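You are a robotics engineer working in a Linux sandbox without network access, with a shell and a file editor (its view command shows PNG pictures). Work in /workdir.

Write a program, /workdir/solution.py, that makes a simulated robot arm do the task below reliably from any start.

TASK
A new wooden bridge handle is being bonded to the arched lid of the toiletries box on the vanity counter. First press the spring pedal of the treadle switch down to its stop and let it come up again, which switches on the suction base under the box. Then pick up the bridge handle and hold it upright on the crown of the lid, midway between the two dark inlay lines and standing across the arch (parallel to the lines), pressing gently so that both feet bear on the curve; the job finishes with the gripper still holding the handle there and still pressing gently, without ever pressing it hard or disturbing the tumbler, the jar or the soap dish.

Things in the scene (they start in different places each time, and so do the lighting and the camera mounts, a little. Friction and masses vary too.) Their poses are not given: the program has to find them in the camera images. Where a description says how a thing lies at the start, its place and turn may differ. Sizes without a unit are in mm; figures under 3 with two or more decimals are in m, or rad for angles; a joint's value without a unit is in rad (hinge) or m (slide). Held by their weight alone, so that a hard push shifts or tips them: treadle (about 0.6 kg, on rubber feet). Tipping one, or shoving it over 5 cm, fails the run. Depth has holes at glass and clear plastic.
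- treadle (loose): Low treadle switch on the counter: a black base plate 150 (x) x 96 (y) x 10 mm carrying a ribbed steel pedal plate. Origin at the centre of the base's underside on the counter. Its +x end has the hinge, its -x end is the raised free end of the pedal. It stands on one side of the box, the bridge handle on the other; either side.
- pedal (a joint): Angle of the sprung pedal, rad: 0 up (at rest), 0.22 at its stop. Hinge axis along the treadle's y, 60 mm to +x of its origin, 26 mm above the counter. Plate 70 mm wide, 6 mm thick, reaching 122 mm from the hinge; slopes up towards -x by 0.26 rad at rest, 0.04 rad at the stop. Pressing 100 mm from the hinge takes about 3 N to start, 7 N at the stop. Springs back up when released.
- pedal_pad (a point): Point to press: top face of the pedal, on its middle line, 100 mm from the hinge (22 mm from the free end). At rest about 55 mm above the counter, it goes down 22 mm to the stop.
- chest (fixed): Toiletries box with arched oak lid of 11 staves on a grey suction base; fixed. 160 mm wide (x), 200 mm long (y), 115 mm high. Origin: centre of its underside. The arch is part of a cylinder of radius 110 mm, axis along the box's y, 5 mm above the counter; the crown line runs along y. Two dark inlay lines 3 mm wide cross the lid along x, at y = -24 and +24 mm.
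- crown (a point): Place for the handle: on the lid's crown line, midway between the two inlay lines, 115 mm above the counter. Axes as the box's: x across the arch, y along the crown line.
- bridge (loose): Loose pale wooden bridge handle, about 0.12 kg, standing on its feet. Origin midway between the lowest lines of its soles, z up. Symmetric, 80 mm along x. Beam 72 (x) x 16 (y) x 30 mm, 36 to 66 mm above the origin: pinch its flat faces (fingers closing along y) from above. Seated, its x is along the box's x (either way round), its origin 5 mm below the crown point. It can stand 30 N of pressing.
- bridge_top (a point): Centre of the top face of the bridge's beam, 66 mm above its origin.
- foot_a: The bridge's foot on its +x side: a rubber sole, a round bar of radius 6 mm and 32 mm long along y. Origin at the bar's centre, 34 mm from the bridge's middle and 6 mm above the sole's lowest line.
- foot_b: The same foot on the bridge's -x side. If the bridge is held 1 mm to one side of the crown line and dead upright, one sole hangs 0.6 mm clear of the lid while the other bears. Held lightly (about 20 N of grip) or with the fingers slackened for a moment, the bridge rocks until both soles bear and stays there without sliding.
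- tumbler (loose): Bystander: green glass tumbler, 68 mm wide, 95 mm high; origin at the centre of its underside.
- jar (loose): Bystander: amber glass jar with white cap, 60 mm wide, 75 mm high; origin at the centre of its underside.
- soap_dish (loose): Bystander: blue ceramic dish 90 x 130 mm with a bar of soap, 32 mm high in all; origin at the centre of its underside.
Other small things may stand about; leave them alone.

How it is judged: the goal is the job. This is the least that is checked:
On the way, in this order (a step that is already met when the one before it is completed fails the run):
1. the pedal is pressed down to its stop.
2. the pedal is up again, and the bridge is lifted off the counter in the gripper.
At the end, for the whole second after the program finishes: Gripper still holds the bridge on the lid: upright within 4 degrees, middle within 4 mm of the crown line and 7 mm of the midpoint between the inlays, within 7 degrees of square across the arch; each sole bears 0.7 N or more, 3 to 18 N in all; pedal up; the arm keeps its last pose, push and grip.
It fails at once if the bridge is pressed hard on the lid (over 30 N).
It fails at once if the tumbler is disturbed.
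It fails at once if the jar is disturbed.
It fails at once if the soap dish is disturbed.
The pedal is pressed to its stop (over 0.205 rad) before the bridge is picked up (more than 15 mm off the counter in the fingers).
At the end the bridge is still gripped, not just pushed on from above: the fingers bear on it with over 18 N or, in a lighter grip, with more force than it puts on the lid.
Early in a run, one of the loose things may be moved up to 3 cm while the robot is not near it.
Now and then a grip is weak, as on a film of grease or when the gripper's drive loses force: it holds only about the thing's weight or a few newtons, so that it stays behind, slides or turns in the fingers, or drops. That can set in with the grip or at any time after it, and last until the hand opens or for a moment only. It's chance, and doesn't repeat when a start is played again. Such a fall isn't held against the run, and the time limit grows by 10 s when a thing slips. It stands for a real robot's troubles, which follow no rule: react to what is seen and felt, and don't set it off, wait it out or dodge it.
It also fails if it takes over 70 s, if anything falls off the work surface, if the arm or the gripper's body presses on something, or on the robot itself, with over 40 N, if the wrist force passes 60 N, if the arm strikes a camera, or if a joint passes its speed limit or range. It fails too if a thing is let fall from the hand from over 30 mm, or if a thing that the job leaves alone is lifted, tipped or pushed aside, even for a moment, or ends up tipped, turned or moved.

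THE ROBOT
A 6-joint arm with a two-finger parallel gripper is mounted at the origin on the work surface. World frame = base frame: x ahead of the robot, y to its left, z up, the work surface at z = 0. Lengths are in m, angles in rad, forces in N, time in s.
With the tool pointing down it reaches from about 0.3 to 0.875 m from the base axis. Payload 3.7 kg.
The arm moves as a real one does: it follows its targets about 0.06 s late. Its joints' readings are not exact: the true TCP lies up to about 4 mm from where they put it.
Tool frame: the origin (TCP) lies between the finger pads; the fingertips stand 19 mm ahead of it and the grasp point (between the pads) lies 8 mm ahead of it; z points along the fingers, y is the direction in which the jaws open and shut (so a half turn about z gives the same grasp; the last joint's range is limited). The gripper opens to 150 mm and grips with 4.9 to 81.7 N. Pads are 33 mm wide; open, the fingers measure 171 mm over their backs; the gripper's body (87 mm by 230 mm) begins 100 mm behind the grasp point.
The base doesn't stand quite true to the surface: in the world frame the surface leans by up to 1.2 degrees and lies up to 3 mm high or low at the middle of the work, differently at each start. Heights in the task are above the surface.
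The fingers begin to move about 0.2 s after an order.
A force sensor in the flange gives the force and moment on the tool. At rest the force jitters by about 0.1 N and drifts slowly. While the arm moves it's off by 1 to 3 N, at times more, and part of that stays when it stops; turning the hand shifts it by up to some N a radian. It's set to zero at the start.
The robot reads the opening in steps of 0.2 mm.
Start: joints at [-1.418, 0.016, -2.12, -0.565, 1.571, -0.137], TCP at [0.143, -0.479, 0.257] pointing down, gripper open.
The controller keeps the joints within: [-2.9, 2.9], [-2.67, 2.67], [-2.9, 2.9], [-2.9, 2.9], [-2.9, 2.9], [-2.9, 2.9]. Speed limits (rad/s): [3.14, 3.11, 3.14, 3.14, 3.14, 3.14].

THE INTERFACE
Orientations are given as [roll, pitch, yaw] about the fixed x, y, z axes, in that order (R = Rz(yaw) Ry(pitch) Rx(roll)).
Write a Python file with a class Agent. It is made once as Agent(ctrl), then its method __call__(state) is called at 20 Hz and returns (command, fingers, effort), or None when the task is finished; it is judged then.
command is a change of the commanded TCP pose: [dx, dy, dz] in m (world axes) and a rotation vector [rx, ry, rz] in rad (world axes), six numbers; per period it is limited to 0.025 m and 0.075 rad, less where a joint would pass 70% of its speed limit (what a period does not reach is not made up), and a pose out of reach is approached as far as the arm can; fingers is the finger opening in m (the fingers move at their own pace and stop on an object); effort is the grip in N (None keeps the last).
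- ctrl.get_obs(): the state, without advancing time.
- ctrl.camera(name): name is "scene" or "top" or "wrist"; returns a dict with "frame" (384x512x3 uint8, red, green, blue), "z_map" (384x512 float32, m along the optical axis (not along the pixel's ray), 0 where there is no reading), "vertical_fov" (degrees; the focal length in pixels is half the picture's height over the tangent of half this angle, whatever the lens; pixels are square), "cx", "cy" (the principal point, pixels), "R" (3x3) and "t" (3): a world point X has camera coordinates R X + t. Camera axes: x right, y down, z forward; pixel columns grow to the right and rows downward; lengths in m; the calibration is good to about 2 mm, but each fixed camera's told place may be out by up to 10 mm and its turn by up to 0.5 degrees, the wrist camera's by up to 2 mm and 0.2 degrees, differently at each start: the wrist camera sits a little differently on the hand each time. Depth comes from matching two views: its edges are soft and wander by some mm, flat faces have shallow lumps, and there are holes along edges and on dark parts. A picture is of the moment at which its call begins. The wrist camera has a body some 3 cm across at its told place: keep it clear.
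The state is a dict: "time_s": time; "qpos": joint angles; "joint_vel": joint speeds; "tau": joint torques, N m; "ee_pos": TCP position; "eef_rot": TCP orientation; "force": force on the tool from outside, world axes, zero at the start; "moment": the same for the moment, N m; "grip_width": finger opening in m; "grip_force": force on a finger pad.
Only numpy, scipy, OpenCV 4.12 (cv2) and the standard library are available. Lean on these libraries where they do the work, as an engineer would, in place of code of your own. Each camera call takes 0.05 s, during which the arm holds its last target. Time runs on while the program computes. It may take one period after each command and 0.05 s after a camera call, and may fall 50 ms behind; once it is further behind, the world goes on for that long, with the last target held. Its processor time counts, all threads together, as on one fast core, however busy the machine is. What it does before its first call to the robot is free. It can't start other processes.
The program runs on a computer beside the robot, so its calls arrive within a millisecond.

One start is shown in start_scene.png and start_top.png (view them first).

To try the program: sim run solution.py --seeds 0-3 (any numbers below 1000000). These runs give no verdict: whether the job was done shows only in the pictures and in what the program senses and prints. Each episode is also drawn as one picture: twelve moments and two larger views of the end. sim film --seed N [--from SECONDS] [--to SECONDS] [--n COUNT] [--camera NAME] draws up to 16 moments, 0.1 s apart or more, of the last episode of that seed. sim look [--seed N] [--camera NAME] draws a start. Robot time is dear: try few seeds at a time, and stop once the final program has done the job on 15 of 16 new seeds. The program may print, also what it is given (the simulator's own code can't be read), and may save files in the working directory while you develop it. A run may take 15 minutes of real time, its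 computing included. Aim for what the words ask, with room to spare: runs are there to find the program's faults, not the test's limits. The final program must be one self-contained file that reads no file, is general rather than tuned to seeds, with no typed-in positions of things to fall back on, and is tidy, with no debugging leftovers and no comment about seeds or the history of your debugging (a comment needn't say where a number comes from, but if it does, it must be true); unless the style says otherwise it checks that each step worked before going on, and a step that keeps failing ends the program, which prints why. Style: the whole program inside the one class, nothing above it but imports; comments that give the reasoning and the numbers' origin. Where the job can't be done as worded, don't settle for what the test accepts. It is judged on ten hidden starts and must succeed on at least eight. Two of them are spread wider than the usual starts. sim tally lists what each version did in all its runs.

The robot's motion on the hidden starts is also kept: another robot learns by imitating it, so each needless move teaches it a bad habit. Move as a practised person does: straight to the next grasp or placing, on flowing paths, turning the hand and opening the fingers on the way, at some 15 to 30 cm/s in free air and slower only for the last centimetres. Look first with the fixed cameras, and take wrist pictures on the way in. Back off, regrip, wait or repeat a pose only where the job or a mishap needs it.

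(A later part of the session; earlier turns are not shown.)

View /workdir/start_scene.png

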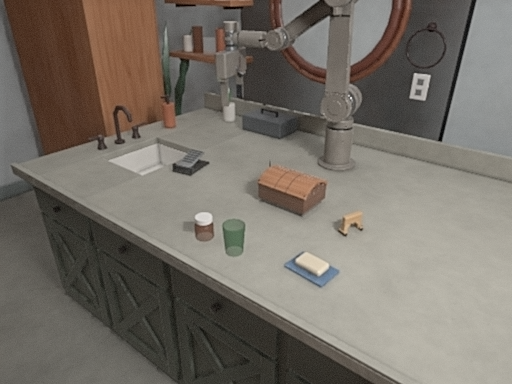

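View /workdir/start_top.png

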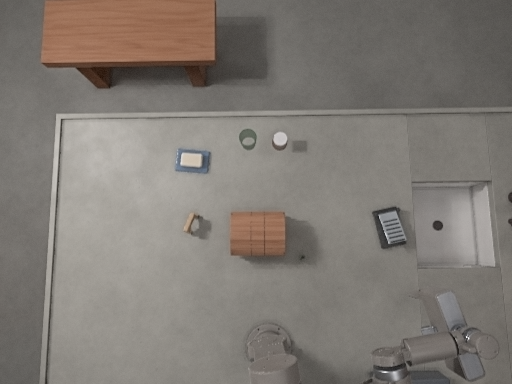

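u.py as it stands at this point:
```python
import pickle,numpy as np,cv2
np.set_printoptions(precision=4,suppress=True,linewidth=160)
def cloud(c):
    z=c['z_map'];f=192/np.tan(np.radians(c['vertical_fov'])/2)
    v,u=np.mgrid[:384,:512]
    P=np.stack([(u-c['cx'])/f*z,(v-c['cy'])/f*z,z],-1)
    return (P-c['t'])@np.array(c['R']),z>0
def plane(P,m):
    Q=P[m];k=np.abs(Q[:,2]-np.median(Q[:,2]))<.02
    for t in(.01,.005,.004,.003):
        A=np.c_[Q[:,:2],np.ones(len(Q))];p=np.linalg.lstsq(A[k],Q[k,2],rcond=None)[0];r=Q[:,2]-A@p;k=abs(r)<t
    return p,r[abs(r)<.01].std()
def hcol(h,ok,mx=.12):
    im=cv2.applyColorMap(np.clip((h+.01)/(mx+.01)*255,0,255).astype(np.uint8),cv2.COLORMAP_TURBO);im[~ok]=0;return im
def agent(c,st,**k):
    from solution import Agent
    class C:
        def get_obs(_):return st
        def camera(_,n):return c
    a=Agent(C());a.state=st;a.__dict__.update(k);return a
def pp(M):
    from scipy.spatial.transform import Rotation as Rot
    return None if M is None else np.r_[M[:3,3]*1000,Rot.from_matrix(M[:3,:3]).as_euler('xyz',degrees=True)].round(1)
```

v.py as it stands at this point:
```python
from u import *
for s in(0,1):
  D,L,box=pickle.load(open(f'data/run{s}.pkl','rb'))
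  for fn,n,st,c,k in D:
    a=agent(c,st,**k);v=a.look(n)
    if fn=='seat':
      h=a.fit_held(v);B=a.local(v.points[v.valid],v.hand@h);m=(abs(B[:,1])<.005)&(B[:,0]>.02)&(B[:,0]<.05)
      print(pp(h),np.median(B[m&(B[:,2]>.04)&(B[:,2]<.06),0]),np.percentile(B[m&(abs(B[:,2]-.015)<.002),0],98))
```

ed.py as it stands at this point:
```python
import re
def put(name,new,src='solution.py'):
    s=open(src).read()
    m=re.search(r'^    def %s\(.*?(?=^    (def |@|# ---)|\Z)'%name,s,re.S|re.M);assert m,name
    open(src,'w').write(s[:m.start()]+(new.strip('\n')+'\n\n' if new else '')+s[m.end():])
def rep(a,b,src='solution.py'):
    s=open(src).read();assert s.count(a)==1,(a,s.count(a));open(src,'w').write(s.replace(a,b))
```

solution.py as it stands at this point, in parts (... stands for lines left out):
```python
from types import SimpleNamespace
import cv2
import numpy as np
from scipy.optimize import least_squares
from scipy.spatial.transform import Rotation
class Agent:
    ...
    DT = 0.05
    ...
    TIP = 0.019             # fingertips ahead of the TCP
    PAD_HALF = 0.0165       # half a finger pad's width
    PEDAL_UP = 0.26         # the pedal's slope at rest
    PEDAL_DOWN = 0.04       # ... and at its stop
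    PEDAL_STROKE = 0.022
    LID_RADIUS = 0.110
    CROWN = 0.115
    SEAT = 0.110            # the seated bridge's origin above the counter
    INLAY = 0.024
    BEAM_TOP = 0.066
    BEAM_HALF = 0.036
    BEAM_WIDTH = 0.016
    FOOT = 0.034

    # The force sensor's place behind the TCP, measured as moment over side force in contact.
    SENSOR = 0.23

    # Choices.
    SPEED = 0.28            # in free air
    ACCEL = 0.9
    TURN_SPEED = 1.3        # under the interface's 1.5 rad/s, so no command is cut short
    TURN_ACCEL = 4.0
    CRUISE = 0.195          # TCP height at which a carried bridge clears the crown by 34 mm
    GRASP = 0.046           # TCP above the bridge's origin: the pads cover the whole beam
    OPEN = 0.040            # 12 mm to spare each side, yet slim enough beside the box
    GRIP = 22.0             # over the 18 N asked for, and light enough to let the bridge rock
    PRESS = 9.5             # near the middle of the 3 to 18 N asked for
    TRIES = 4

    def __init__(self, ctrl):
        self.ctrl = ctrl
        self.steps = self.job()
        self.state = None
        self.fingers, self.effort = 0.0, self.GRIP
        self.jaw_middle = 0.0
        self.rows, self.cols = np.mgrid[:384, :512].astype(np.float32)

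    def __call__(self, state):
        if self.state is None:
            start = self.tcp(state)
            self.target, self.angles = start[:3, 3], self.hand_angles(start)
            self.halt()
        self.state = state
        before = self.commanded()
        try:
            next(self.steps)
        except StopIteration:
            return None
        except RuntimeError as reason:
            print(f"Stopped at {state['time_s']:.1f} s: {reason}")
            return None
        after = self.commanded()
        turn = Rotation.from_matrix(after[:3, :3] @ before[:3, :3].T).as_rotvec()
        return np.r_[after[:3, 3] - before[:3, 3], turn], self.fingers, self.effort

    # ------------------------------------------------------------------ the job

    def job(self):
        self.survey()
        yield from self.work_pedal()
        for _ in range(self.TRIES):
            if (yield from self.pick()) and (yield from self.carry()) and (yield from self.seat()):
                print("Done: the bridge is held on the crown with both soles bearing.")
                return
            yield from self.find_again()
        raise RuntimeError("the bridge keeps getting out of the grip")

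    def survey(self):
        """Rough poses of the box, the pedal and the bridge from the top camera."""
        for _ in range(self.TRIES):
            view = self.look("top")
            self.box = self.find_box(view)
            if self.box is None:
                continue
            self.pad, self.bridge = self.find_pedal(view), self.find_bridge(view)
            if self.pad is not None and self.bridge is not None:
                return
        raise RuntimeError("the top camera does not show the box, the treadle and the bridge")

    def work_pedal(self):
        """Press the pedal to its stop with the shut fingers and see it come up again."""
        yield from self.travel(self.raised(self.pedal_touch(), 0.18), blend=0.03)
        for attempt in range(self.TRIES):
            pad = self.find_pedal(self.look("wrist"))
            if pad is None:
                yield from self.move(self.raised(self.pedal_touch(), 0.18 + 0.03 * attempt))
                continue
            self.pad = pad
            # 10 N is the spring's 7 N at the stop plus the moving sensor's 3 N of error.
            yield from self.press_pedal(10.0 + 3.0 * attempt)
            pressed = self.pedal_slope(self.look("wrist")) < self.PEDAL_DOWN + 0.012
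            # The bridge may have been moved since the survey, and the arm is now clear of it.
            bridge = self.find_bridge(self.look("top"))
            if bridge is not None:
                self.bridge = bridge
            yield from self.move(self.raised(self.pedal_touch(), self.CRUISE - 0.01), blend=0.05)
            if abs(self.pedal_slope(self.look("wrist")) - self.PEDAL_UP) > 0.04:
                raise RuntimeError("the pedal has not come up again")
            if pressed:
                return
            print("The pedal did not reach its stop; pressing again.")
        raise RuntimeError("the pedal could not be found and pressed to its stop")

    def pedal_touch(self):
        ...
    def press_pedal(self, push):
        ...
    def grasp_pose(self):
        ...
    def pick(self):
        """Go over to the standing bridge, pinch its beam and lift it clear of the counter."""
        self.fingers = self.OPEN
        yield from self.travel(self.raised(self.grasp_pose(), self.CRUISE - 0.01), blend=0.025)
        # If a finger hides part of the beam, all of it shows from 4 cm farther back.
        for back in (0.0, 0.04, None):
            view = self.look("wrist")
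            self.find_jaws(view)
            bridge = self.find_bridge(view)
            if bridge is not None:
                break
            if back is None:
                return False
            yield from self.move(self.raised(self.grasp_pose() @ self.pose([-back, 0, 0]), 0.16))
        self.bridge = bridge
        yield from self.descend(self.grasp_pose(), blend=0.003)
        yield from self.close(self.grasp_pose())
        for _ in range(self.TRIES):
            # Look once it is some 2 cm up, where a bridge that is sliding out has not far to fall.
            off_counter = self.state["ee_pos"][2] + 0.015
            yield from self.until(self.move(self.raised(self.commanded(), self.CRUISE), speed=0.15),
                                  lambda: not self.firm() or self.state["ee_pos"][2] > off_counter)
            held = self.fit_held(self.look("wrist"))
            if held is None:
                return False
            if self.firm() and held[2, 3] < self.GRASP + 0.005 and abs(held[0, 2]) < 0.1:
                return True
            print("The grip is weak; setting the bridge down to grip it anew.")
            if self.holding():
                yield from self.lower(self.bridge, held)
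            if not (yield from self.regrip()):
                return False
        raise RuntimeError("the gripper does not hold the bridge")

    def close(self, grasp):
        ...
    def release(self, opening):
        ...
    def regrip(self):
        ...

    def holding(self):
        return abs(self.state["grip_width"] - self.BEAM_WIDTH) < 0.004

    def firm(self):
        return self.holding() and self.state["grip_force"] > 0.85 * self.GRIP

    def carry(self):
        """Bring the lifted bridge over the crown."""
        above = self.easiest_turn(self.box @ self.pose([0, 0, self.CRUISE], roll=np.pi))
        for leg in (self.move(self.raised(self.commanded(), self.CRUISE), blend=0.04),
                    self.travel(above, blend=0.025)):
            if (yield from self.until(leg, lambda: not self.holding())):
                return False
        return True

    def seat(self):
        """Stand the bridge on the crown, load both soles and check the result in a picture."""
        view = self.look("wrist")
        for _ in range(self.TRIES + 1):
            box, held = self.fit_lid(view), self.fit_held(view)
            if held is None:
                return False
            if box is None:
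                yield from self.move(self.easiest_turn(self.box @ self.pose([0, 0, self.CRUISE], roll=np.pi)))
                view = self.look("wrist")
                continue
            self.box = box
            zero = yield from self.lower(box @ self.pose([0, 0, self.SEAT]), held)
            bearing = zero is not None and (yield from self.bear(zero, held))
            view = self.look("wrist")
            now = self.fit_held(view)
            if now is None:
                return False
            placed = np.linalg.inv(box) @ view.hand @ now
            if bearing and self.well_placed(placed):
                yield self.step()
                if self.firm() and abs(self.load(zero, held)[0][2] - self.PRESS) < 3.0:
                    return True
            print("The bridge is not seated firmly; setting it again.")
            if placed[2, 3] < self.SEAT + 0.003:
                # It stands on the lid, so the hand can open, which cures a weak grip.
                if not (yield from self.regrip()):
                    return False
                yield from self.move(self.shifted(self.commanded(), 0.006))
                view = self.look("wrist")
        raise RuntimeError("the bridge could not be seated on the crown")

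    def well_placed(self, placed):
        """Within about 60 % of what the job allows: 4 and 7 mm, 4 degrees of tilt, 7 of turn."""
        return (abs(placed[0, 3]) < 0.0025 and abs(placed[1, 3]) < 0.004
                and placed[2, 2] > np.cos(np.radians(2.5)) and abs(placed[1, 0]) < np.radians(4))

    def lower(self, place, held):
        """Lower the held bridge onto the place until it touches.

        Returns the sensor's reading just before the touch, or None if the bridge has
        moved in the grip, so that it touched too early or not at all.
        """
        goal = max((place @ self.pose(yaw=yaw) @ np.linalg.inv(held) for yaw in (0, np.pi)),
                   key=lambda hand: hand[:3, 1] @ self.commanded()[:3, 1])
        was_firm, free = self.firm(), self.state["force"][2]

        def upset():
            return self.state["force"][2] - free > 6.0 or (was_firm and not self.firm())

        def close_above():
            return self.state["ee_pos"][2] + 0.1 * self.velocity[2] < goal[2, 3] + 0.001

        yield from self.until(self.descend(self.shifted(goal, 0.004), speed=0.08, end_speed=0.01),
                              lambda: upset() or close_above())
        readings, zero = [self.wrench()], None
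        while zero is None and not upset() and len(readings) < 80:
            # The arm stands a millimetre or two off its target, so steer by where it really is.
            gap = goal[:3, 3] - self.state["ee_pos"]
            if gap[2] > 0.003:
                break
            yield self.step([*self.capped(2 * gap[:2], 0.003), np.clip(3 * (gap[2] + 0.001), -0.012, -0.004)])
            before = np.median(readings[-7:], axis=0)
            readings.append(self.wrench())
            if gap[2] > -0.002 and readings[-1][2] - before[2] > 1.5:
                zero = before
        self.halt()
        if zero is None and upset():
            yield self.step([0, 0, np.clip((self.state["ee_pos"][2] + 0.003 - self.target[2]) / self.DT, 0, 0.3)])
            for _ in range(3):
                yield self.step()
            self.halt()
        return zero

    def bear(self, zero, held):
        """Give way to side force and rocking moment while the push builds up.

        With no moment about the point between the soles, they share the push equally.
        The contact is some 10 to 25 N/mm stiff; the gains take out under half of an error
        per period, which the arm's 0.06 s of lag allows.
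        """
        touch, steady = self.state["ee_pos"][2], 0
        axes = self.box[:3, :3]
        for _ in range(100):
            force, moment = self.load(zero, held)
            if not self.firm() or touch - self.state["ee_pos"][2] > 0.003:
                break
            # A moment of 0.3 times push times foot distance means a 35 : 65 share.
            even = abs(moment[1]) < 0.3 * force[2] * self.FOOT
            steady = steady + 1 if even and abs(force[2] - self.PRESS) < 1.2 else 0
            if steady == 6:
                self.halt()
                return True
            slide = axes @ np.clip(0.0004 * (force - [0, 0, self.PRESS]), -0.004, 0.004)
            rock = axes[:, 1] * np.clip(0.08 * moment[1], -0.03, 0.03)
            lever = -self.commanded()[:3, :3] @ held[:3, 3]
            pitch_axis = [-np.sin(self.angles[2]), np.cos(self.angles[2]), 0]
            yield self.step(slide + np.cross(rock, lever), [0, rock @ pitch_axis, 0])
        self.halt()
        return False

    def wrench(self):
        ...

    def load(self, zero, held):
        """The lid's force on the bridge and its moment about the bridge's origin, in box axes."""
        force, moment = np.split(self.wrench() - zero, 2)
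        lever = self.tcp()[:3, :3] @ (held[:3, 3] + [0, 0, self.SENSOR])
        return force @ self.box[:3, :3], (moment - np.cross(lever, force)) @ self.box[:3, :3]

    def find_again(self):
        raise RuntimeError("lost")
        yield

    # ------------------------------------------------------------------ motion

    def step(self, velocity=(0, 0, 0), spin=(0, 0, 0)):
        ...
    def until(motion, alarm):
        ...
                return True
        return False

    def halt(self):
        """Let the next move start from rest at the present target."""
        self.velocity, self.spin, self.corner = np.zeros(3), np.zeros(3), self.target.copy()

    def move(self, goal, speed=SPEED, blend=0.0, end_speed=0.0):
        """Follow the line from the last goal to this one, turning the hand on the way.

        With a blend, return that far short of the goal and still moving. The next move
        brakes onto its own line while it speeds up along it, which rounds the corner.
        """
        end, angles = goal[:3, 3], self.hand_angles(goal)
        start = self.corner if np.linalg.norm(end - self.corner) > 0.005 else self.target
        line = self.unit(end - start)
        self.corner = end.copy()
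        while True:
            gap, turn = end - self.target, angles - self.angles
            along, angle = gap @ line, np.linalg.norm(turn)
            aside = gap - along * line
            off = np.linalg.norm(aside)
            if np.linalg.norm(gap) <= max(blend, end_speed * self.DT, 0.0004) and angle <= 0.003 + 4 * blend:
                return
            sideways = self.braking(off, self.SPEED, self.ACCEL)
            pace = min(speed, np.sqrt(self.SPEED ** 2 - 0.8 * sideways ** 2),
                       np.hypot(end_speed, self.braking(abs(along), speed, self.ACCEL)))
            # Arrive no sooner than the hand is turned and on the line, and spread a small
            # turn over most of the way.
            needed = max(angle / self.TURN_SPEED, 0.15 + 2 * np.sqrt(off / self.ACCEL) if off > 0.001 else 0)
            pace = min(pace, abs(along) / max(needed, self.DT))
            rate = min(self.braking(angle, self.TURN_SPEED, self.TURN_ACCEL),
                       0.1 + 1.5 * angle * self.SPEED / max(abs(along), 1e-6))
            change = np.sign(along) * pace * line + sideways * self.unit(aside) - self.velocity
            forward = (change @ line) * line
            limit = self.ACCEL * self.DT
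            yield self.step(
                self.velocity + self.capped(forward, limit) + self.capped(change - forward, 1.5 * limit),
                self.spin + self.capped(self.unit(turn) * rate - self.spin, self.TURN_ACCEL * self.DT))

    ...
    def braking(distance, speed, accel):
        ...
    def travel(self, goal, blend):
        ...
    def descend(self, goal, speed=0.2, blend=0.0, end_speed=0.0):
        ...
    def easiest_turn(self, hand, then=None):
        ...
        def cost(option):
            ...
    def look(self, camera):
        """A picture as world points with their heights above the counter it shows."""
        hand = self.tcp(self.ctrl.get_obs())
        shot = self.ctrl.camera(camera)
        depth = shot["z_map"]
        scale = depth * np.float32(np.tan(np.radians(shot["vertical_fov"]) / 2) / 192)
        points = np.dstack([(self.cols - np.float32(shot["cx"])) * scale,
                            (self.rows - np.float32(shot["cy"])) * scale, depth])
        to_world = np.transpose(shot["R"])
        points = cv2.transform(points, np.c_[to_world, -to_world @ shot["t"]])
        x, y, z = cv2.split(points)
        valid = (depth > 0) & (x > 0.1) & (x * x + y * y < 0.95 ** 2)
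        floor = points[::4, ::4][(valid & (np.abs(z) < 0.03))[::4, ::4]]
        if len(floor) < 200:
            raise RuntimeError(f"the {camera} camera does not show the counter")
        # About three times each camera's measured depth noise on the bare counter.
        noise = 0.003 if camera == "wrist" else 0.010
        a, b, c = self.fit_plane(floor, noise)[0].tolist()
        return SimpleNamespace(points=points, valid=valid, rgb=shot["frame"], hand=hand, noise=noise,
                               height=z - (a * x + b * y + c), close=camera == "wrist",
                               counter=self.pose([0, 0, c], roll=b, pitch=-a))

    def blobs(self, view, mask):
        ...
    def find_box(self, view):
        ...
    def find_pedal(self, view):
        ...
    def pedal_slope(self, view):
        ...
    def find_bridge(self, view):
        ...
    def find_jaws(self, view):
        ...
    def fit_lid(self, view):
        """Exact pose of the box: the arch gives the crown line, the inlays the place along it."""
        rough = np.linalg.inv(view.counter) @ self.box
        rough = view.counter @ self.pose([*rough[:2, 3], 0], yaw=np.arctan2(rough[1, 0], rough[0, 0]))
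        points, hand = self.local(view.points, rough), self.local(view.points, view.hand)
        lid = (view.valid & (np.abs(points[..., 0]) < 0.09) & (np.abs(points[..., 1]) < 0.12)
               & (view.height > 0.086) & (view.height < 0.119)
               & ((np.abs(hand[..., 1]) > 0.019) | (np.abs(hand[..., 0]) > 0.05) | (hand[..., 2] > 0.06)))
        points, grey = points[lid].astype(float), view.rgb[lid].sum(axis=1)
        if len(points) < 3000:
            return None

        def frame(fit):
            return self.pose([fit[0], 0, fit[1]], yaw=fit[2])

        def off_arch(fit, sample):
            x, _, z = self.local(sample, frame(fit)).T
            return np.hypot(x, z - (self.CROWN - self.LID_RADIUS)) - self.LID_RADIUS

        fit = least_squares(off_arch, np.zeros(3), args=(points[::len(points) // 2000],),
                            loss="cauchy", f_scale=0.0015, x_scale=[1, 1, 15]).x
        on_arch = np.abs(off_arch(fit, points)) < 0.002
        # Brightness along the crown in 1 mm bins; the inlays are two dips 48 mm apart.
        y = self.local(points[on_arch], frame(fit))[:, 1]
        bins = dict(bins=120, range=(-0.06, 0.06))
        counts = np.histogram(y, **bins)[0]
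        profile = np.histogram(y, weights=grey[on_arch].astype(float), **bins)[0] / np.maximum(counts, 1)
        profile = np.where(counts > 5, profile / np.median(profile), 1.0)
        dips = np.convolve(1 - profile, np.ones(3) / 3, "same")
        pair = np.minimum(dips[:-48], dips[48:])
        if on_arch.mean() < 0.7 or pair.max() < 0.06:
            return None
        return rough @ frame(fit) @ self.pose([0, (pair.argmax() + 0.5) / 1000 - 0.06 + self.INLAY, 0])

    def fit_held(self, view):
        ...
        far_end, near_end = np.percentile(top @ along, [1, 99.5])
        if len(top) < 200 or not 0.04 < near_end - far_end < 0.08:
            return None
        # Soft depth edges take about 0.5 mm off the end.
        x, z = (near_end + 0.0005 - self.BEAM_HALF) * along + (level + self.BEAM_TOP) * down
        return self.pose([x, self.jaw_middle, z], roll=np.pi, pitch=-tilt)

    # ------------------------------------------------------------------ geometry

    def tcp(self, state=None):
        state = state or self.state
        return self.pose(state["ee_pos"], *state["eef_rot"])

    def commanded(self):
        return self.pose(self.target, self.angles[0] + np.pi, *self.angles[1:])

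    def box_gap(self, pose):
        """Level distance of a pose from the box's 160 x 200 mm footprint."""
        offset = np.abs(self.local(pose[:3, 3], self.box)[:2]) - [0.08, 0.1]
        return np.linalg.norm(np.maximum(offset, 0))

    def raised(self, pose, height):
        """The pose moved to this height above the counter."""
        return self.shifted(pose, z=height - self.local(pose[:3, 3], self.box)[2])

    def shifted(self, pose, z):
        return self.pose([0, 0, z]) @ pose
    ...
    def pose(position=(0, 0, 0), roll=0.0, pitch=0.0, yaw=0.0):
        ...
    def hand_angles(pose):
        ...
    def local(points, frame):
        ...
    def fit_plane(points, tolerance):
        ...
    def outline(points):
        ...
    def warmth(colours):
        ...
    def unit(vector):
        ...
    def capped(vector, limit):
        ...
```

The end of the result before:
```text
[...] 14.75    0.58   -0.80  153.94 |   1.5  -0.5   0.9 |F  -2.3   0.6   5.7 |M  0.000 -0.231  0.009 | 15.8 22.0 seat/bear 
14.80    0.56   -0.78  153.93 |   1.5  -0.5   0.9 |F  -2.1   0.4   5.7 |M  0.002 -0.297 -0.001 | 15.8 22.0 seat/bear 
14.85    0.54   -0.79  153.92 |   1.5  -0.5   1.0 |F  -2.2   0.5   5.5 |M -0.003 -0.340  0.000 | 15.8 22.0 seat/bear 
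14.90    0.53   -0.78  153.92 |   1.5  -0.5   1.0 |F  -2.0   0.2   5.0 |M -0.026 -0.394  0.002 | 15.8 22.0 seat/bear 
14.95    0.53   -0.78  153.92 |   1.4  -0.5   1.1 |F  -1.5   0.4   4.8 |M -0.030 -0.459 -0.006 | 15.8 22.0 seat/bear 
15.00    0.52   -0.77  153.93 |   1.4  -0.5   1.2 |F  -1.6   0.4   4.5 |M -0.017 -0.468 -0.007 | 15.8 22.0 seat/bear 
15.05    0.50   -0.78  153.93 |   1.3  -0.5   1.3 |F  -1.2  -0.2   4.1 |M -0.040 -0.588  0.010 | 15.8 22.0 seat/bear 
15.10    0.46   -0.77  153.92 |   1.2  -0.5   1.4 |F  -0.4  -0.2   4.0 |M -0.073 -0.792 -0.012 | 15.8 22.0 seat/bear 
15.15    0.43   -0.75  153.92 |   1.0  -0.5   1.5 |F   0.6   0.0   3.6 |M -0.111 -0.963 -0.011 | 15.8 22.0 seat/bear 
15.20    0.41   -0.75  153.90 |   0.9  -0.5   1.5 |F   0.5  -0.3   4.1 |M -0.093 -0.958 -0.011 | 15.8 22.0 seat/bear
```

```bash
cd /workdir; cat > kin.py <<'E'
from u import *
import glob
from scipy.spatial.transform import Rotation as Rot
S=[]
for f in glob.glob('data/run*.pkl'): S+=[l[0] for l in pickle.load(open(f,'rb'))[1]]
q=np.array([s['qpos'] for s in S]);p=np.array([s['ee_pos'] for s in S]);R=Rot.from_euler('xyz',[s['eef_rot'] for s in S]).as_matrix()
print(q.min(0),q.max(0))
r=np.c_[np.cos(q[:,0]),np.sin(q[:,0]),0*q[:,0]];n=np.c_[-r[:,1],r[:,0],r[:,2]];z=np.tile([0,0,1.],(len(q),1))
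d=lambda a:r*np.sin(a)[:,None]+z*np.cos(a)[:,None]
a2=-q[:,1];a3=a2-q[:,2];a4=a3+q[:,3]
A=np.stack([z,r,d(a2),d(a3),n,d(a4),R[:,:,2]],-1).reshape(-1,7)
x=np.linalg.lstsq(A,p.ravel(),rcond=None)[0];print('d1 a1 a2 a3 d4 d5 d6',x,np.abs(A@x-p.ravel()).max(),np.abs((d(a4)*R[:,:,2]).sum(1)).max())
print(np.abs(np.arctan2(-(d(a4)*R[:,:,1]).sum(1),(d(a4)*R[:,:,0]).sum(1))-q[:,5]).max())
E
python3 kin.py; cat > v.py <<'E'
from u import *
a=pickle.load(open('data/s6.pkl','rb'))['scene']['frame'][215:260,335:385,::-1]
b=pickle.load(open('data/s5.pkl','rb'))['scene']['frame'][0:225,180:430,::-1]
cv2.imwrite('a.png',np.hstack([cv2.resize(a,(750,675),interpolation=cv2.INTER_CUBIC),cv2.resize(b,(750,675),interpolation=cv2.INTER_CUBIC)]))
E
python3 v.py
```

View /workdir/a.png

```text
[-1.4178 -0.4316 -2.5946 -1.4418  1.5607 -1.4065] [ 0.6578  0.7111 -1.7724 -0.5291  1.5921  1.2216]
d1 a1 a2 a3 d4 d5 d6 [ 0.0404  0.5273 -0.0995  0.1093  0.0732 -0.1645 -0.3211] 0.1131162470832951 0.9889309164636321
0.06500852668628543
```

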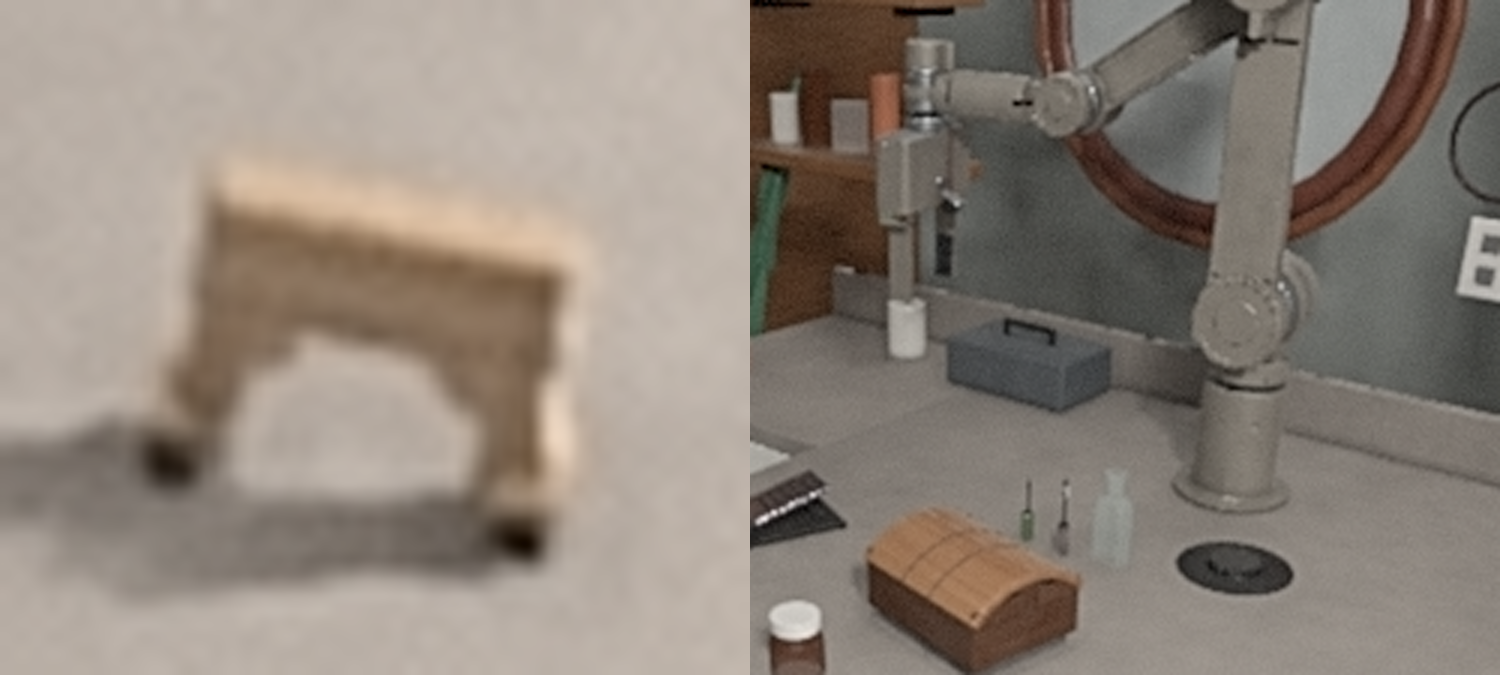

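```bash
cd /workdir; sed -i 's/a2=-q\[:,1\]/a2=q[:,1]/' kin.py; python3 kin.py; cat > v.py <<'E'
from u import *
# height of the clear bottle and vials from the scene camera
d=pickle.load(open('data/s5.pkl','rb'));c=d['scene'];f=192/np.tan(np.radians(c['vertical_fov'])/2);R=np.array(c['R']);o=-R.T@c['t']
ray=lambda u,v:R.T@[(u-c['cx'])/f,(v-c['cy'])/f,1]
for b,t in(((300.5,186),(302,157)),((284,183),(285.5,160))):
  r=ray(*b);p=o-r*(o[2]-.009)/r[2];r=ray(*t);print(p,o+r*np.linalg.norm((p-o)[:2])/np.linalg.norm(r[:2]))
E
python3 v.py
```

```text
[-1.4178 -0.4316 -2.5946 -1.4418  1.5607 -1.4065] [ 0.6578  0.7111 -1.7724 -0.5291  1.5921  1.2216]
d1 a1 a2 a3 d4 d5 d6 [0.2746 0.     0.4156 0.3268 0.0682 0.2126 0.2578] 9.992007221626409e-16 6.938893903907228e-16
6.661338147750939e-16
[ 0.3116 -0.0191  0.009 ] [ 0.3141 -0.0233  0.1318]
[ 0.3342 -0.0823  0.009 ] [ 0.3346 -0.0828  0.1083]
```

```bash
cd /workdir; cat > e3.py <<'E'
from ed import *
rep("PRESS = 9.5             # near the middle of","PRESS = 10.5            # the middle of")
rep("    # The force sensor's place",'''    # The bridge as blocks (centre, half size), mirrored in x: the beam from the description;
    # leg, haunch and foot as they show in pictures.
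    BLOCKS = np.array([[[0, 0, 51], [36, 8, 15]], [[30, 0, 26], [6, 8, 10]],
                       [[20, 0, 32], [4, 8, 4]], [[33.5, 0, 8], [6.5, 15.5, 8]]]) / 1000
    ON_SIDE = np.radians(99)    # its roll when it lies on the feet's ends and the beam's edge

    # The force sensor's place''')
rep("        self.jaw_middle = 0.0\n","        self.jaw_middle = 0.0\n        self.box_margin = 0.025     # how far out the box's pose may be: top camera, later wrist\n        self.overviews = []         # top views with the bridge's pose, to map obstacles from\n")
put('job','''
    def job(self):
        self.survey()
        yield from self.work_pedal()
        found = yield from self.approach()
        for _ in range(self.TRIES):
            if not found:
                yield from self.recover()
            if (yield from self.pick()) and (yield from self.carry()) and (yield from self.seat()):
                return
            print("The bridge has got out of the grip.")
            found = False
        raise RuntimeError("the bridge keeps getting out of the grip")
''')
rep('''is not None and self.bridge is not None:
''','''is not None and self.bridge is not None:
                self.overviews.append((view, self.bridge))
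''')
rep('''            bridge = self.find_bridge(self.look("top"))
            if bridge is not None:
                self.bridge = bridge
''','''            view = self.look("top")
            bridge = self.find_bridge(view)
            if bridge is not None:
                self.bridge = bridge
                self.overviews.append((view, bridge))
''')
put('pick','''
    def approach(self):
        """Go over to the standing bridge and take its exact pose on the way in."""
        self.fingers = self.OPEN
        yield from self.travel(self.raised(self.grasp_pose(), self.CRUISE - 0.01), blend=0.025)
        # If a finger hides part of the beam, it shows from closer up or from farther back.
        for back in (None, 0.0, 0.04):
            if back is not None:
                yield from self.move(self.raised(self.grasp_pose() @ self.pose([-back, 0, 0]), 0.165),
                                     blend=0.008)
            view = self.look("wrist")
            self.find_jaws(view)
            bridge = self.find_bridge(view)
            if bridge is not None:
                self.bridge = bridge
                return True
        return False

    def pick(self):
        """Pinch the beam and lift the bridge off its feet."""
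        grasp = self.grasp_pose()
        yield from self.descend(grasp, blend=0.003)
        yield from self.close(grasp)
        for _ in range(self.TRIES):
            # Look once it is some 2 cm up, where a bridge that is sliding out has not far to fall.
            clear = self.state["ee_pos"][2] + 0.015
            yield from self.until(self.move(self.shifted(self.commanded(), 0.1), speed=0.2),
                                  lambda: not self.firm() or self.state["ee_pos"][2] > clear)
            held = self.fit_held(self.look("wrist"))
            if held is None:
                return False
            if self.firm() and held[2, 3] < self.GRASP + 0.008 and abs(held[0, 2]) < 0.1:
                return True
            print("The grip is weak; setting the bridge down to grip it anew.")
            # Back to the grasp, or until the feet are felt to stand.
            self.halt()
            free = self.state["force"][2]
            yield from self.until(self.move(grasp, speed=0.04), lambda: self.state["force"][2] - free > 6.0)
            self.stay()
            if not (yield from self.regrip()):
                return False
            grasp = self.commanded()
        raise RuntimeError("the gripper does not hold the bridge")
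''')
put('carry','''
    def carry(self):
        """Bring the lifted bridge over the crown."""
        def route(height):
            if self.local(self.target, self.box)[2] < height - 0.04:
                yield from self.move(self.raised(self.commanded(), height), blend=0.04)
            yield from self.travel(self.over_crown(height), blend=0.025)

        self.corner = self.target.copy()
        if (yield from self.until(route(self.CRUISE), lambda: not self.firm())):
            # Slid to the very fingertips it would hang 39 mm lower, and strike the lid.
            print("The grip weakened on the way.")
            self.corner = self.target.copy() + [0, 0, 0.015]
            yield from self.until(route(self.CRUISE + 0.015), lambda: not self.holding())
        return self.holding()

    def over_crown(self, height):
        return self.easiest_turn(self.box @ self.pose([0, 0, height], roll=np.pi))
''')
put('seat','''
    def seat(self):
        """Stand the bridge on the crown, load both soles and check the result in a picture."""
        view = self.look("wrist")
        for _ in range(self.TRIES + 1):
            held = self.fit_held(view)
            if held is None:
                return False
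            if not self.fit_lid(view):
                yield from self.move(self.over_crown(self.CRUISE + 0.015))
                view = self.look("wrist")
                continue
            zero = yield from self.lower(self.box @ self.pose([0, 0, self.SEAT]), held)
            bearing = zero is not None and (yield from self.bear(zero, held))
            view = self.look("wrist")
            held = self.fit_held(view)
            if held is None:
                return False
            self.fit_lid(view)
            placed = np.linalg.inv(self.box) @ view.hand @ held
            yield self.step()
            if bearing and self.seated(placed, *self.load(zero, held)):
                return True
            print("The bridge is not seated firmly; setting it again.")
            if placed[2, 3] < self.SEAT + 0.003:
                # It stands on the lid, so the hand can open, which cures a weak grip.
                if not (yield from self.regrip()):
                    return False
                yield from self.move(self.shifted(self.commanded(), 0.006))
                view = self.look("wrist")
        raise RuntimeError("the bridge could not be seated on the crown")
''')
put('well_placed','''
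    def seated(self, placed, force, moment):
        """The last check: within about 60 % of the job's 4 and 7 mm and 4 and 7 degrees."""
        across, along = placed[:2, 3] * 1000
        tilt, turn = np.degrees(np.arcsin([np.hypot(*placed[:2, 2]), placed[1, 0]]))
        soles = force[2] / 2 + np.array([-0.5, 0.5]) * moment[1] / self.FOOT
        good = (self.firm() and abs(across) < 2.5 and abs(along) < 4 and tilt < 2.5 and abs(turn) < 4
                and abs(force[2] - self.PRESS) < 3 and soles.min() > 2)
        if good:
            print(f"Done: {across:+.1f} mm across, {along:+.1f} mm along, tilt {tilt:.1f} deg, "
                  f"turn {turn:+.1f} deg, soles {soles[0]:.1f} N and {soles[1]:.1f} N.")
        return good
''')
rep('''            yield self.step([0, 0, np.clip((self.state["ee_pos"][2] + 0.003 - self.target[2]) / self.DT, 0, 0.3)])
            for _ in range(3):
                yield self.step()
            self.halt()
''','''            self.stay()
            yield from self.move(self.shifted(self.commanded(), 0.002))
''')
rep('''    def move(self, goal,''','''    def stay(self):
        """Stop a descent where the hand is, not at the lower target that it lags behind."""
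        self.target = self.target + [0, 0, np.clip(self.state["ee_pos"][2] - self.target[2], 0, 0.012)]
        self.halt()

    def move(self, goal,''')
rep('''        """Exact pose of the box: the arch gives the crown line, the inlays the place along it."""''','''        """Refine the box's pose: the arch gives the crown line, the inlays the place along it."""''')
rep('''        if len(points) < 3000:
            return None''','''        if len(points) < 3000:
            return False''')
rep('''            return None
        return rough @ frame(fit) @ self.pose([0, (pair.argmax() + 0.5) / 1000 - 0.06 + self.INLAY, 0])
''','''            return False
        self.box = rough @ frame(fit) @ self.pose([0, (pair.argmax() + 0.5) / 1000 - 0.06 + self.INLAY, 0])
        self.box_margin = 0.004
        return True
''')
rep('''            # A moment of 0.3 times push times foot distance means a 35 : 65 share.
            even = abs(moment[1]) < 0.3 * force[2] * self.FOOT
            steady = steady + 1 if even and abs(force[2] - self.PRESS) < 1.2 else 0
            if steady == 6:
''','''            # Judged over 0.3 s. A moment of 0.2 push times foot distance is a 40 : 60 share.
            recent = recent[-5:] + [(force[2], moment[1])]
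            pushes, moments = np.transpose(recent)
            if (len(recent) == 6 and np.abs(pushes - self.PRESS).max() < 1.5
                    and abs(moments.mean()) < 0.2 * self.PRESS * self.FOOT):
''')
rep('touch, steady = self.state["ee_pos"][2], 0','touch, recent = self.state["ee_pos"][2], []')
put('find_again','''
    # ------------------------------------------------------------------ a dropped bridge

    def recover(self):
        """Find the lost bridge, stand it up if it has toppled, and end above it, ready to pick."""
        for _ in range(self.TRIES):
            self.bridge = yield from self.search()
            if self.bridge[2, 2] > 0.93:
                self.fingers = self.OPEN
                above = self.grasp_pose()
                above[2, 3] = self.target[2]
                yield from self.move(above, blend=0.01)
                return
            print("The bridge has toppled; standing it up.")
            if (yield from self.turn_over()) and (yield from self.approach()):
                return
        raise RuntimeError("the toppled bridge could not be stood up")

    def search(self):
        """Pose of the bridge, however it lies: look from here, from over the box, from aside."""
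        self.fingers = 0.094
        yaw = np.clip(self.angles[2], -1.6, 1.6)

        def over(point, back=0.0):
            # 0.23 m clears a bridge left standing on the lid.
            hand = self.pose(point, np.pi, 0, yaw) @ self.pose([-back, 0, 0])
            hand[:2, 3] = self.unit(hand[:2, 3]) * np.clip(np.linalg.norm(hand[:2, 3]), 0.33, 0.8)
            return self.raised(hand, 0.23)

        self.corner = self.target.copy()
        for point in (self.target + 0.15 * self.velocity, self.box[:3, 3], self.overviews[0][1][:3, 3]):
            yield from self.travel(over(point), blend=0.0)
            for camera in ("wrist", "top", "scene"):
                wood = self.find_wood(self.look(camera))
                if wood is None:
                    continue
                middle = wood.mean(axis=0)
                if self.box_margin > 0.01 and self.box_gap(self.pose(middle)) < 0.09:
                    yield from self.travel(over((middle + 2 * self.box[:3, 3]) / 3), blend=0.02)
                    self.fit_lid(self.look("wrist"))
                yield from self.travel(over(middle, back=0.03), blend=0.005)
                wood = self.find_wood(self.look("wrist"))
                bridge = None if wood is None else self.fit_loose(wood)
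                if bridge is not None:
                    return bridge
        raise RuntimeError("the bridge is nowhere to be seen")

    def turn_over(self):
        """Pick up the toppled bridge and set it down better; tell whether it now stands."""
        grasp, opening, place = self.plan_turn_over()
        held = np.linalg.inv(grasp) @ self.bridge
        self.fingers = opening
        yield from self.move(self.raised(grasp, self.CRUISE), blend=0.02)
        yield from self.descend(self.shifted(grasp, 0.008), end_speed=0.02)
        free = self.state["force"][2]
        if (yield from self.until(self.move(grasp, speed=0.02), lambda: self.state["force"][2] - free > 6.0)):
            self.stay()
        # Only a corner of each pad reaches it, so grip harder than usual.
        self.fingers, self.effort = 0.0, 35.0
        yield from self.until((self.step() for _ in range(24)), lambda: self.state["grip_force"] > 30.0)
        if self.state["grip_force"] > 30.0:
            for height, hand in ((self.CRUISE, grasp), (self.CRUISE, place @ np.linalg.inv(held))):
                if (yield from self.until(self.move(self.raised(hand, height), blend=0.025),
                                          lambda: self.state["grip_width"] < 0.008)):
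                    return False
            yield from self.lower(place, held)
            self.bridge = place
        yield from self.release(opening)
        yield from self.move(self.raised(self.commanded(), self.CRUISE), blend=0.04)
        return self.bridge[2, 2] > 0.93

    def plan_turn_over(self):
        """The cheapest clear pair of grasp and place: upright if that can be done at once,
        else on its side in the open, turned so that it can be stood up from there."""
        things, margins = self.obstacles()
        grid = np.mgrid[0.3:0.7:0.04, -0.52:0.53:0.04].reshape(2, -1).T
        spots = [spot for spot in [self.bridge[:2, 3], *grid] if 0.4 < np.linalg.norm(spot) < 0.72
                 and np.linalg.norm(things[:, :2] - spot, axis=1).min() > 0.09]
        spots = sorted(spots, key=lambda spot: np.linalg.norm(spot - self.bridge[:2, 3]))[:16]
        spots = [self.counter @ self.pose([*spot, 0]) for spot in spots]
        turns = [self.pose(yaw=yaw) for yaw in np.arange(0, 2 * np.pi, np.pi / 8)]

        def can_stand_up(place):
            return any(-hand[:3, 2] @ place[:3, 2] > 0.5 and self.clear(hand, opening, things, margins + 0.01)
                       for hand, opening in self.grasps(place))

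        grasps = [grasp for grasp in self.grasps(self.bridge) if self.clear(*grasp, things, margins)]
        on_side = self.pose([0, 0.035, 0.018], roll=self.ON_SIDE)
        for rests in ([np.eye(4)], [on_side, on_side @ self.pose(yaw=np.pi)]):
            plans = []
            for grasp, opening in grasps:
                hold = np.linalg.inv(self.bridge) @ grasp
                for rest in (turn @ rest for turn in turns for rest in rests):
                    if (rest @ hold)[2, 2] > -0.5:      # the hand would lean over 60 degrees
                        continue
                    for place in (spot @ rest for spot in spots):
                        release = place @ hold
                        cost = (5 * np.linalg.norm(release[:3, 3] - grasp[:3, 3]) - release[:3, 1] @ grasp[:3, 1]
                                - grasp[:3, 1] @ self.commanded()[:3, 1] - grasp[2, 2] - release[2, 2])
                        plans.append((cost, grasp, opening, place, release))
            for _, grasp, opening, place, release in sorted(plans, key=lambda plan: plan[0])[:1000]:
                if (self.clear(release, opening, things, margins) and self.can_swing(grasp, release)
                        and (place[2, 2] > 0.9 or can_stand_up(place))):
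                    return grasp, opening, place
        raise RuntimeError("the toppled bridge lies where the hand cannot safely get at it")

    def grasps(self, bridge):
        """Hand poses and openings that pinch the beam along any of its axes that lies level."""
        beam = (bridge @ [0, 0, 0.048, 1])[:3]
        for axis, opening in zip(bridge[:3, :3].T, (0.094, 0.046, 0.054)):
            if abs(axis[2]) > 0.4:
                continue
            for jaws in (axis, -axis):
                down = self.unit(jaws[2] * jaws - [0, 0, 1])
                for lean in (0.0, 0.72, -0.72, 0.87, -0.87):
                    ahead = np.cos(lean) * down + np.sin(lean) * np.cross(jaws, down)
                    hand = np.eye(4)
                    hand[:3] = np.c_[np.cross(jaws, ahead), jaws, ahead, beam - 0.006 * ahead]
                    # Keep the fingertips' lowest corner 4 mm off the counter.
                    lowest = (self.local(hand[:3, 3], self.counter)[2]
                              - np.abs(hand[2, :3]) @ [self.PAD_HALF, opening / 2 + 0.01, self.TIP])
                    hand[2, 3] += max(0.004 - lowest, 0)
                    yield hand, opening

    def obstacles(self):
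        """Points that fill the other things on the counter, and the margin to keep from each."""
        others = []
        for view, bridge in self.overviews:
            # Glass shows only as holes in the depth; take it to be as tall as a 13 cm bottle.
            glass = cv2.morphologyEx(view.holes.astype(np.uint8), cv2.MORPH_OPEN, np.ones((3, 3)))
            height = np.where(cv2.dilate(glass, np.ones((3, 3))), 0.13, cv2.medianBlur(view.height, 3))
            uneven = view.valid & (np.abs(height) > 0.014) & (height < 0.2)
            points = np.c_[view.points[uneven][:, :2], np.maximum(height[uneven], 0)]
            others.append(points[(np.linalg.norm(points[:, :2] - bridge[:2, 3], axis=1) > 0.065)
                                 & (np.abs(self.local(points, self.box)[:, :2]) > [0.125, 0.145]).any(axis=1)])
        others = np.vstack([np.vstack(others) * [1, 1, share] for share in (0.25, 0.5, 0.75, 1)])
        others = np.unique(np.round(others / 0.015), axis=0) * 0.015
        box = np.mgrid[-80:81:10, -100:101:10, 0:101:20].reshape(3, -1).T / 1000
        box[:, 2] *= 10 * self.lid_height(box[:, 0])
        box = box @ self.box[:3, :3].T + self.box[:3, 3]
        return np.vstack([others, box]), np.r_[np.full(len(others), 0.025), np.full(len(box), self.box_margin)]

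    def clear(self, hand, opening, things, margins):
        """Whether the arm can take this pose with fingers, body, camera and wrist all free."""
        wrist = self.wrist_link(hand)
        if wrist is None or any((np.linalg.norm(things - point, axis=1) < 0.06 + margins).any()
                                for point in np.linspace(*wrist, 4) if point[2] < 0.22):
            return False
        points = self.local(things, hand)
        parts = (([0, 0, -0.04], [self.PAD_HALF, opening / 2 + 0.012, 0.059]),
                 ([0, 0, -0.17], [0.048, 0.12, 0.082]),
                 ([0.082, -0.012, -0.188], [0.03, 0.03, 0.03]))
        return all(((np.abs(points - middle) - half).max(axis=1) > margins).all() for middle, half in parts)

    def can_swing(self, start, end):
        """Whether the arm can go from over one pose to over the other at cruising height."""
        ends = [np.r_[pose[:2, 3], self.CRUISE, self.hand_angles(pose) + [np.pi, 0, 0]] for pose in (start, end)]
        links = [self.wrist_link(self.pose(way[:3], *way[3:])) for way in np.linspace(*ends, 6)]
        return all(link is not None and link[0][2] > 0.2 for link in links)

    def wrist_link(self, hand):
        """Ends of the link between the fourth joint and the hand, or None if the pose is near
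        the arm's limits. The link lengths were fitted to joint and TCP readings."""
        outer = hand[:3, 3] - 0.258 * hand[:3, 2]
        radius = np.linalg.norm(outer[:2])
        if radius < 0.3:
            return None
        bearing = np.arctan2(outer[1], outer[0]) - np.arcsin(0.068 / radius)
        normal = np.array([-np.sin(bearing), np.cos(bearing), 0])
        link = self.unit(np.cross(hand[:3, 2], normal))
        inner = outer - 0.213 * link
        # Upper arm and forearm stretch to 0.742 m from a shoulder 0.275 m up.
        stretch = np.linalg.norm(inner - 0.068 * normal - [0, 0, 0.275])
        last_joint = max(abs(np.arctan2(link @ hand[:3, 1], link @ hand[:3, 0])),
                         abs(bearing - np.arctan2(hand[1, 0], hand[0, 0])))
        return (inner, outer) if 0.2 < stretch < 0.7 and inner[2] > 0.1 and last_joint < 2.6 else None
''')
rep('''        return SimpleNamespace(points=points, valid=valid, rgb=shot["frame"], hand=hand, noise=noise,
                               height=z - (a * x + b * y + c), close=camera == "wrist",
                               counter=self.pose([0, 0, c], roll=b, pitch=-a))
''','''        self.counter = self.pose([0, 0, c], roll=b, pitch=-a)
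        return SimpleNamespace(points=points, height=z - (a * x + b * y + c), valid=valid, holes=depth == 0,
                               rgb=shot["frame"], hand=hand, counter=self.counter, noise=noise,
                               close=camera == "wrist")
''')
rep('''    # ------------------------------------------------------------------ geometry
''','''    def find_wood(self, view):
        """World points of the largest bridge-sized patch of wood that is not part of the box."""
        if view.close:
            self.fit_lid(view)
        margin = self.box_margin if view.close else 0.025
        x, y, _ = cv2.split(self.local(view.points, self.box))
        box = ((np.abs(x) < 0.08 + margin) & (np.abs(y) < 0.1 + margin)
               & (view.height < self.lid_height(x) + margin))
        box = cv2.dilate((box & view.valid).astype(np.uint8), np.ones((5, 5) if view.close else (1, 1))) > 0
        wood = (self.warmth(view.rgb) > 0.1) & (view.height > 0.005) & (view.height < 0.195) & ~box
        patches = [points for points, colours in self.blobs(view, wood)
                   if self.warmth(colours).mean() > 0.15 and 0.02 < self.outline(points)[2] < 0.13]
        if not patches:
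            return None
        return max(patches, key=len) @ view.counter[:3, :3].T + view.counter[:3, 3]

    def fit_loose(self, points):
        """Fit the bridge's shape to the points, starting from each way it can come to rest."""
        points = points[::max(len(points) // 300, 1)]
        middles, halves = self.BLOCKS[:, 0], self.BLOCKS[:, 1]

        def off_surface(pose):
            inside = self.local(points, pose)
            inside[:, 0] = np.abs(inside[:, 0])
            beyond = np.abs(inside[:, None] - middles) - halves
            return (np.linalg.norm(np.maximum(beyond, 0), axis=2) + np.minimum(beyond.max(axis=2), 0)).min(axis=1)

        def misfit(pose):
            return np.minimum(np.abs(off_surface(pose)), 0.008).mean()

        def refined(start):
            fit = least_squares(lambda fit: off_surface(start @ self.pose(fit[:3], *fit[3:])), np.zeros(6),
                                loss="soft_l1", f_scale=0.001, x_scale=[0.01] * 3 + [0.3] * 3, max_nfev=20).x
            return start @ self.pose(fit[:3], *fit[3:])

        fits = []
        # Roll, pitch, and how far the middle then lies under the top: standing, on its side,
        # upside down, on end, leaning.
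        for roll, pitch, under in ((0, 0, 0.026), (self.ON_SIDE, 0, 0.019), (np.pi, 0, 0.036),
                                   (0, np.pi / 2, 0.038), (0.7, 0, 0.024), (2.4, 0, 0.036)):
            middle = [*points[:, :2].mean(axis=0), np.percentile(points[:, 2], 99) - under]
            starts = [self.pose(middle, roll, pitch, yaw) @ self.pose([0, 0, -0.04])
                      for yaw in np.arange(0, 2 * np.pi, np.pi / 8)]
            fits += [refined(start) for start in sorted(starts, key=misfit)[:2]]
        best = min(fits, key=misfit)
        return best if misfit(best) < 0.0015 else None

    # ------------------------------------------------------------------ geometry
''')
rep('''    def raised(self''','''    def lid_height(self, x):
        return self.CROWN - self.LID_RADIUS + np.sqrt(self.LID_RADIUS ** 2 - np.minimum(x * x, 0.08 ** 2))

    def raised(self''')
E
python3 e3.py
cat > v.py <<'E'
from u import *
import time
for i in range(8):
    d=pickle.load(open(f'data/s{i}.pkl','rb'));a=agent(d['top'],d['st']);a.survey();v=a.look('top')
    print(i,pp(a.bridge),[(p.mean(0).round(2).tolist(),round(float(a.warmth(c).mean()),2)) for p,c in a.blobs(v,(v.height>.024)&(v.height<.14)) if a.warmth(c).mean()>.04])
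    w=a.find_wood(v);b=agent(d['scene'],d['st'],box=a.box);w2=b.find_wood(b.look('scene'));print('   ',None if w is None else w.mean(0),None if w2 is None else w2.mean(0))
    a.target=np.array([.5,0,.2]);a.angles=np.zeros(3);a.box_margin=.004;res='';T=[]
    rng=np.random.default_rng(i)
    for k in range(30):
        f=rng.uniform();xy=a.bridge0[:2,3] if hasattr(a,'bridge0') else a.bridge[:2,3];a.bridge0=a.overviews[0][1]
        B=a.counter@a.pose([*(xy*(1-f)+a.box[:2,3]*f+rng.normal(0,.03,2)),0],yaw=rng.uniform(0,6.3))@a.pose([0,.035,.018],roll=a.ON_SIDE)
        if min(a.box_gap(B@a.pose([x,0,z])) for x in(-.04,0,.04) for z in(0,.066))<=0: continue
        a.bridge=B;t=time.process_time()
        try: g,o,p=a.plan_turn_over();res+='U' if p[2,2]>.9 else 's'
        except RuntimeError: res+='X'
        T.append(time.process_time()-t)
    print('   ',res,max(T))
for s in (0,1):
  D,L,o=pickle.load(open(f'data/f{s}.pkl','rb'))
  b=agent(D[1][2],D[1][1]);b.survey()
  for tag,st,c in D[-2:]:
    a=agent(c,st,box=b.box);v=a.look('wrist');t=time.process_time();print(pp(a.find_bridge(v)),pp(a.fit_loose(a.find_wood(v))),time.process_time()-t)
E
OMP_NUM_THREADS=1 OPENBLAS_NUM_THREADS=1 python3 v.py
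```

```text
0 [ 562.6 -256.8   -2.6    0.1   -0.8   89.2] [([0.77, 0.3, 0.03], 0.05), ([0.57, -0.06, 0.1], 0.27), ([0.56, -0.26, 0.05], 0.17)]
    [ 0.5623 -0.259   0.0323] [ 0.5526 -0.2578  0.0424]
    ssU 0.24713436000000005
1 [ 423.3 -249.1   -1.4   -0.4   -1.2 -178.3] [([0.73, 0.35, 0.03], 0.06), ([0.44, 0.09, 0.1], 0.23), ([0.42, -0.25, 0.05], 0.14)]
    None [ 0.4336 -0.2728  0.0284]
    sXsUsXUssUUsUsUUs 0.17959904000000004
2 [ 398.2 -412.4    1.6   -0.6    0.7 -151.8] [([0.73, 0.3, 0.03], 0.06), ([0.55, 0.07, 0.1], 0.27), ([0.4, -0.41, 0.05], 0.17)]
    [ 0.3982 -0.415   0.0398] None
    UUUsssUsUssUUUUUUUUUUsU 0.42695079000000025
3 [ 418.9 -327.9    0.2   -1.     0.4  111.4] [([0.74, 0.28, 0.03], 0.05), ([0.44, -0.0, 0.1], 0.24), ([0.42, -0.33, 0.05], 0.14)]
    None None
    sUUsUssssUsUUssUssU 0.23048471999999975
4 [ 505.1 -391.2   -5.8    0.4   -0.7  154. ] [([0.73, 0.3, 0.03], 0.05), ([0.63, 0.0, 0.1], 0.24), ([0.5, -0.39, 0.05], 0.15)]
    None None
    UsUssUUsssUsUssUUU 0.4743656500000011
5 [561.  411.6   4.   -0.9  -0.5 153.2] [([0.74, 0.28, 0.03], 0.05), ([0.56, -0.04, 0.1], 0.23), ([0.56, 0.41, 0.05], 0.14)]
    None None
    UssssssssUssUUsU 0.22521006899999918
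6 [539.1 364.    5.8   0.8  -0.2 105.2] [([0.75, 0.33, 0.03], 0.06), ([0.53, 0.08, 0.1], 0.23), ([0.54, 0.36, 0.05], 0.13)]
    None [0.5539 0.3676 0.0459]
    ssUUsUsUssU 0.22749752
7 [ 574.4 -334.2   -5.1   -0.6    1.1 -161.9] [([0.78, 0.29, 0.03], 0.05), ([0.5, -0.08, 0.1], 0.24), ([0.57, -0.33, 0.05], 0.16)]
    [ 0.5734 -0.3357  0.0347] [ 0.5644 -0.3237  0.0327]
    UsUUsUXsUsUUU 0.18982849000000002
[ 560.1 -279.     2.2    0.    -0.6   88.4] [ 560.2 -280.4    2.1    0.1    0.5  -92.4] 0.23420736899999994
[ 560.4 -279.2    2.3    0.    -0.6   87.9] [ 560.5 -280.7    2.3    0.    -0.3   89.2] 0.22694319000000007
[ 455.5 -273.2    4.8   -0.    -0.8 -176.4] [ 454.1 -273.9    4.6    0.3    1.     4.3] 0.21324918000000004
[ 456.2 -273.4    5.     0.    -0.8 -176.1] [ 455.3 -275.6    4.9   -1.8    1.1    4.4] 0.23417997999999862
/workdir/solution.py:758: RuntimeWarning: divide by zero encountered in divide
  profile = np.where(counts > 5, profile / np.median(profile), 1.0)
/workdir/solution.py:758: RuntimeWarning: invalid value encountered in divide
  profile = np.where(counts > 5, profile / np.median(profile), 1.0)
```

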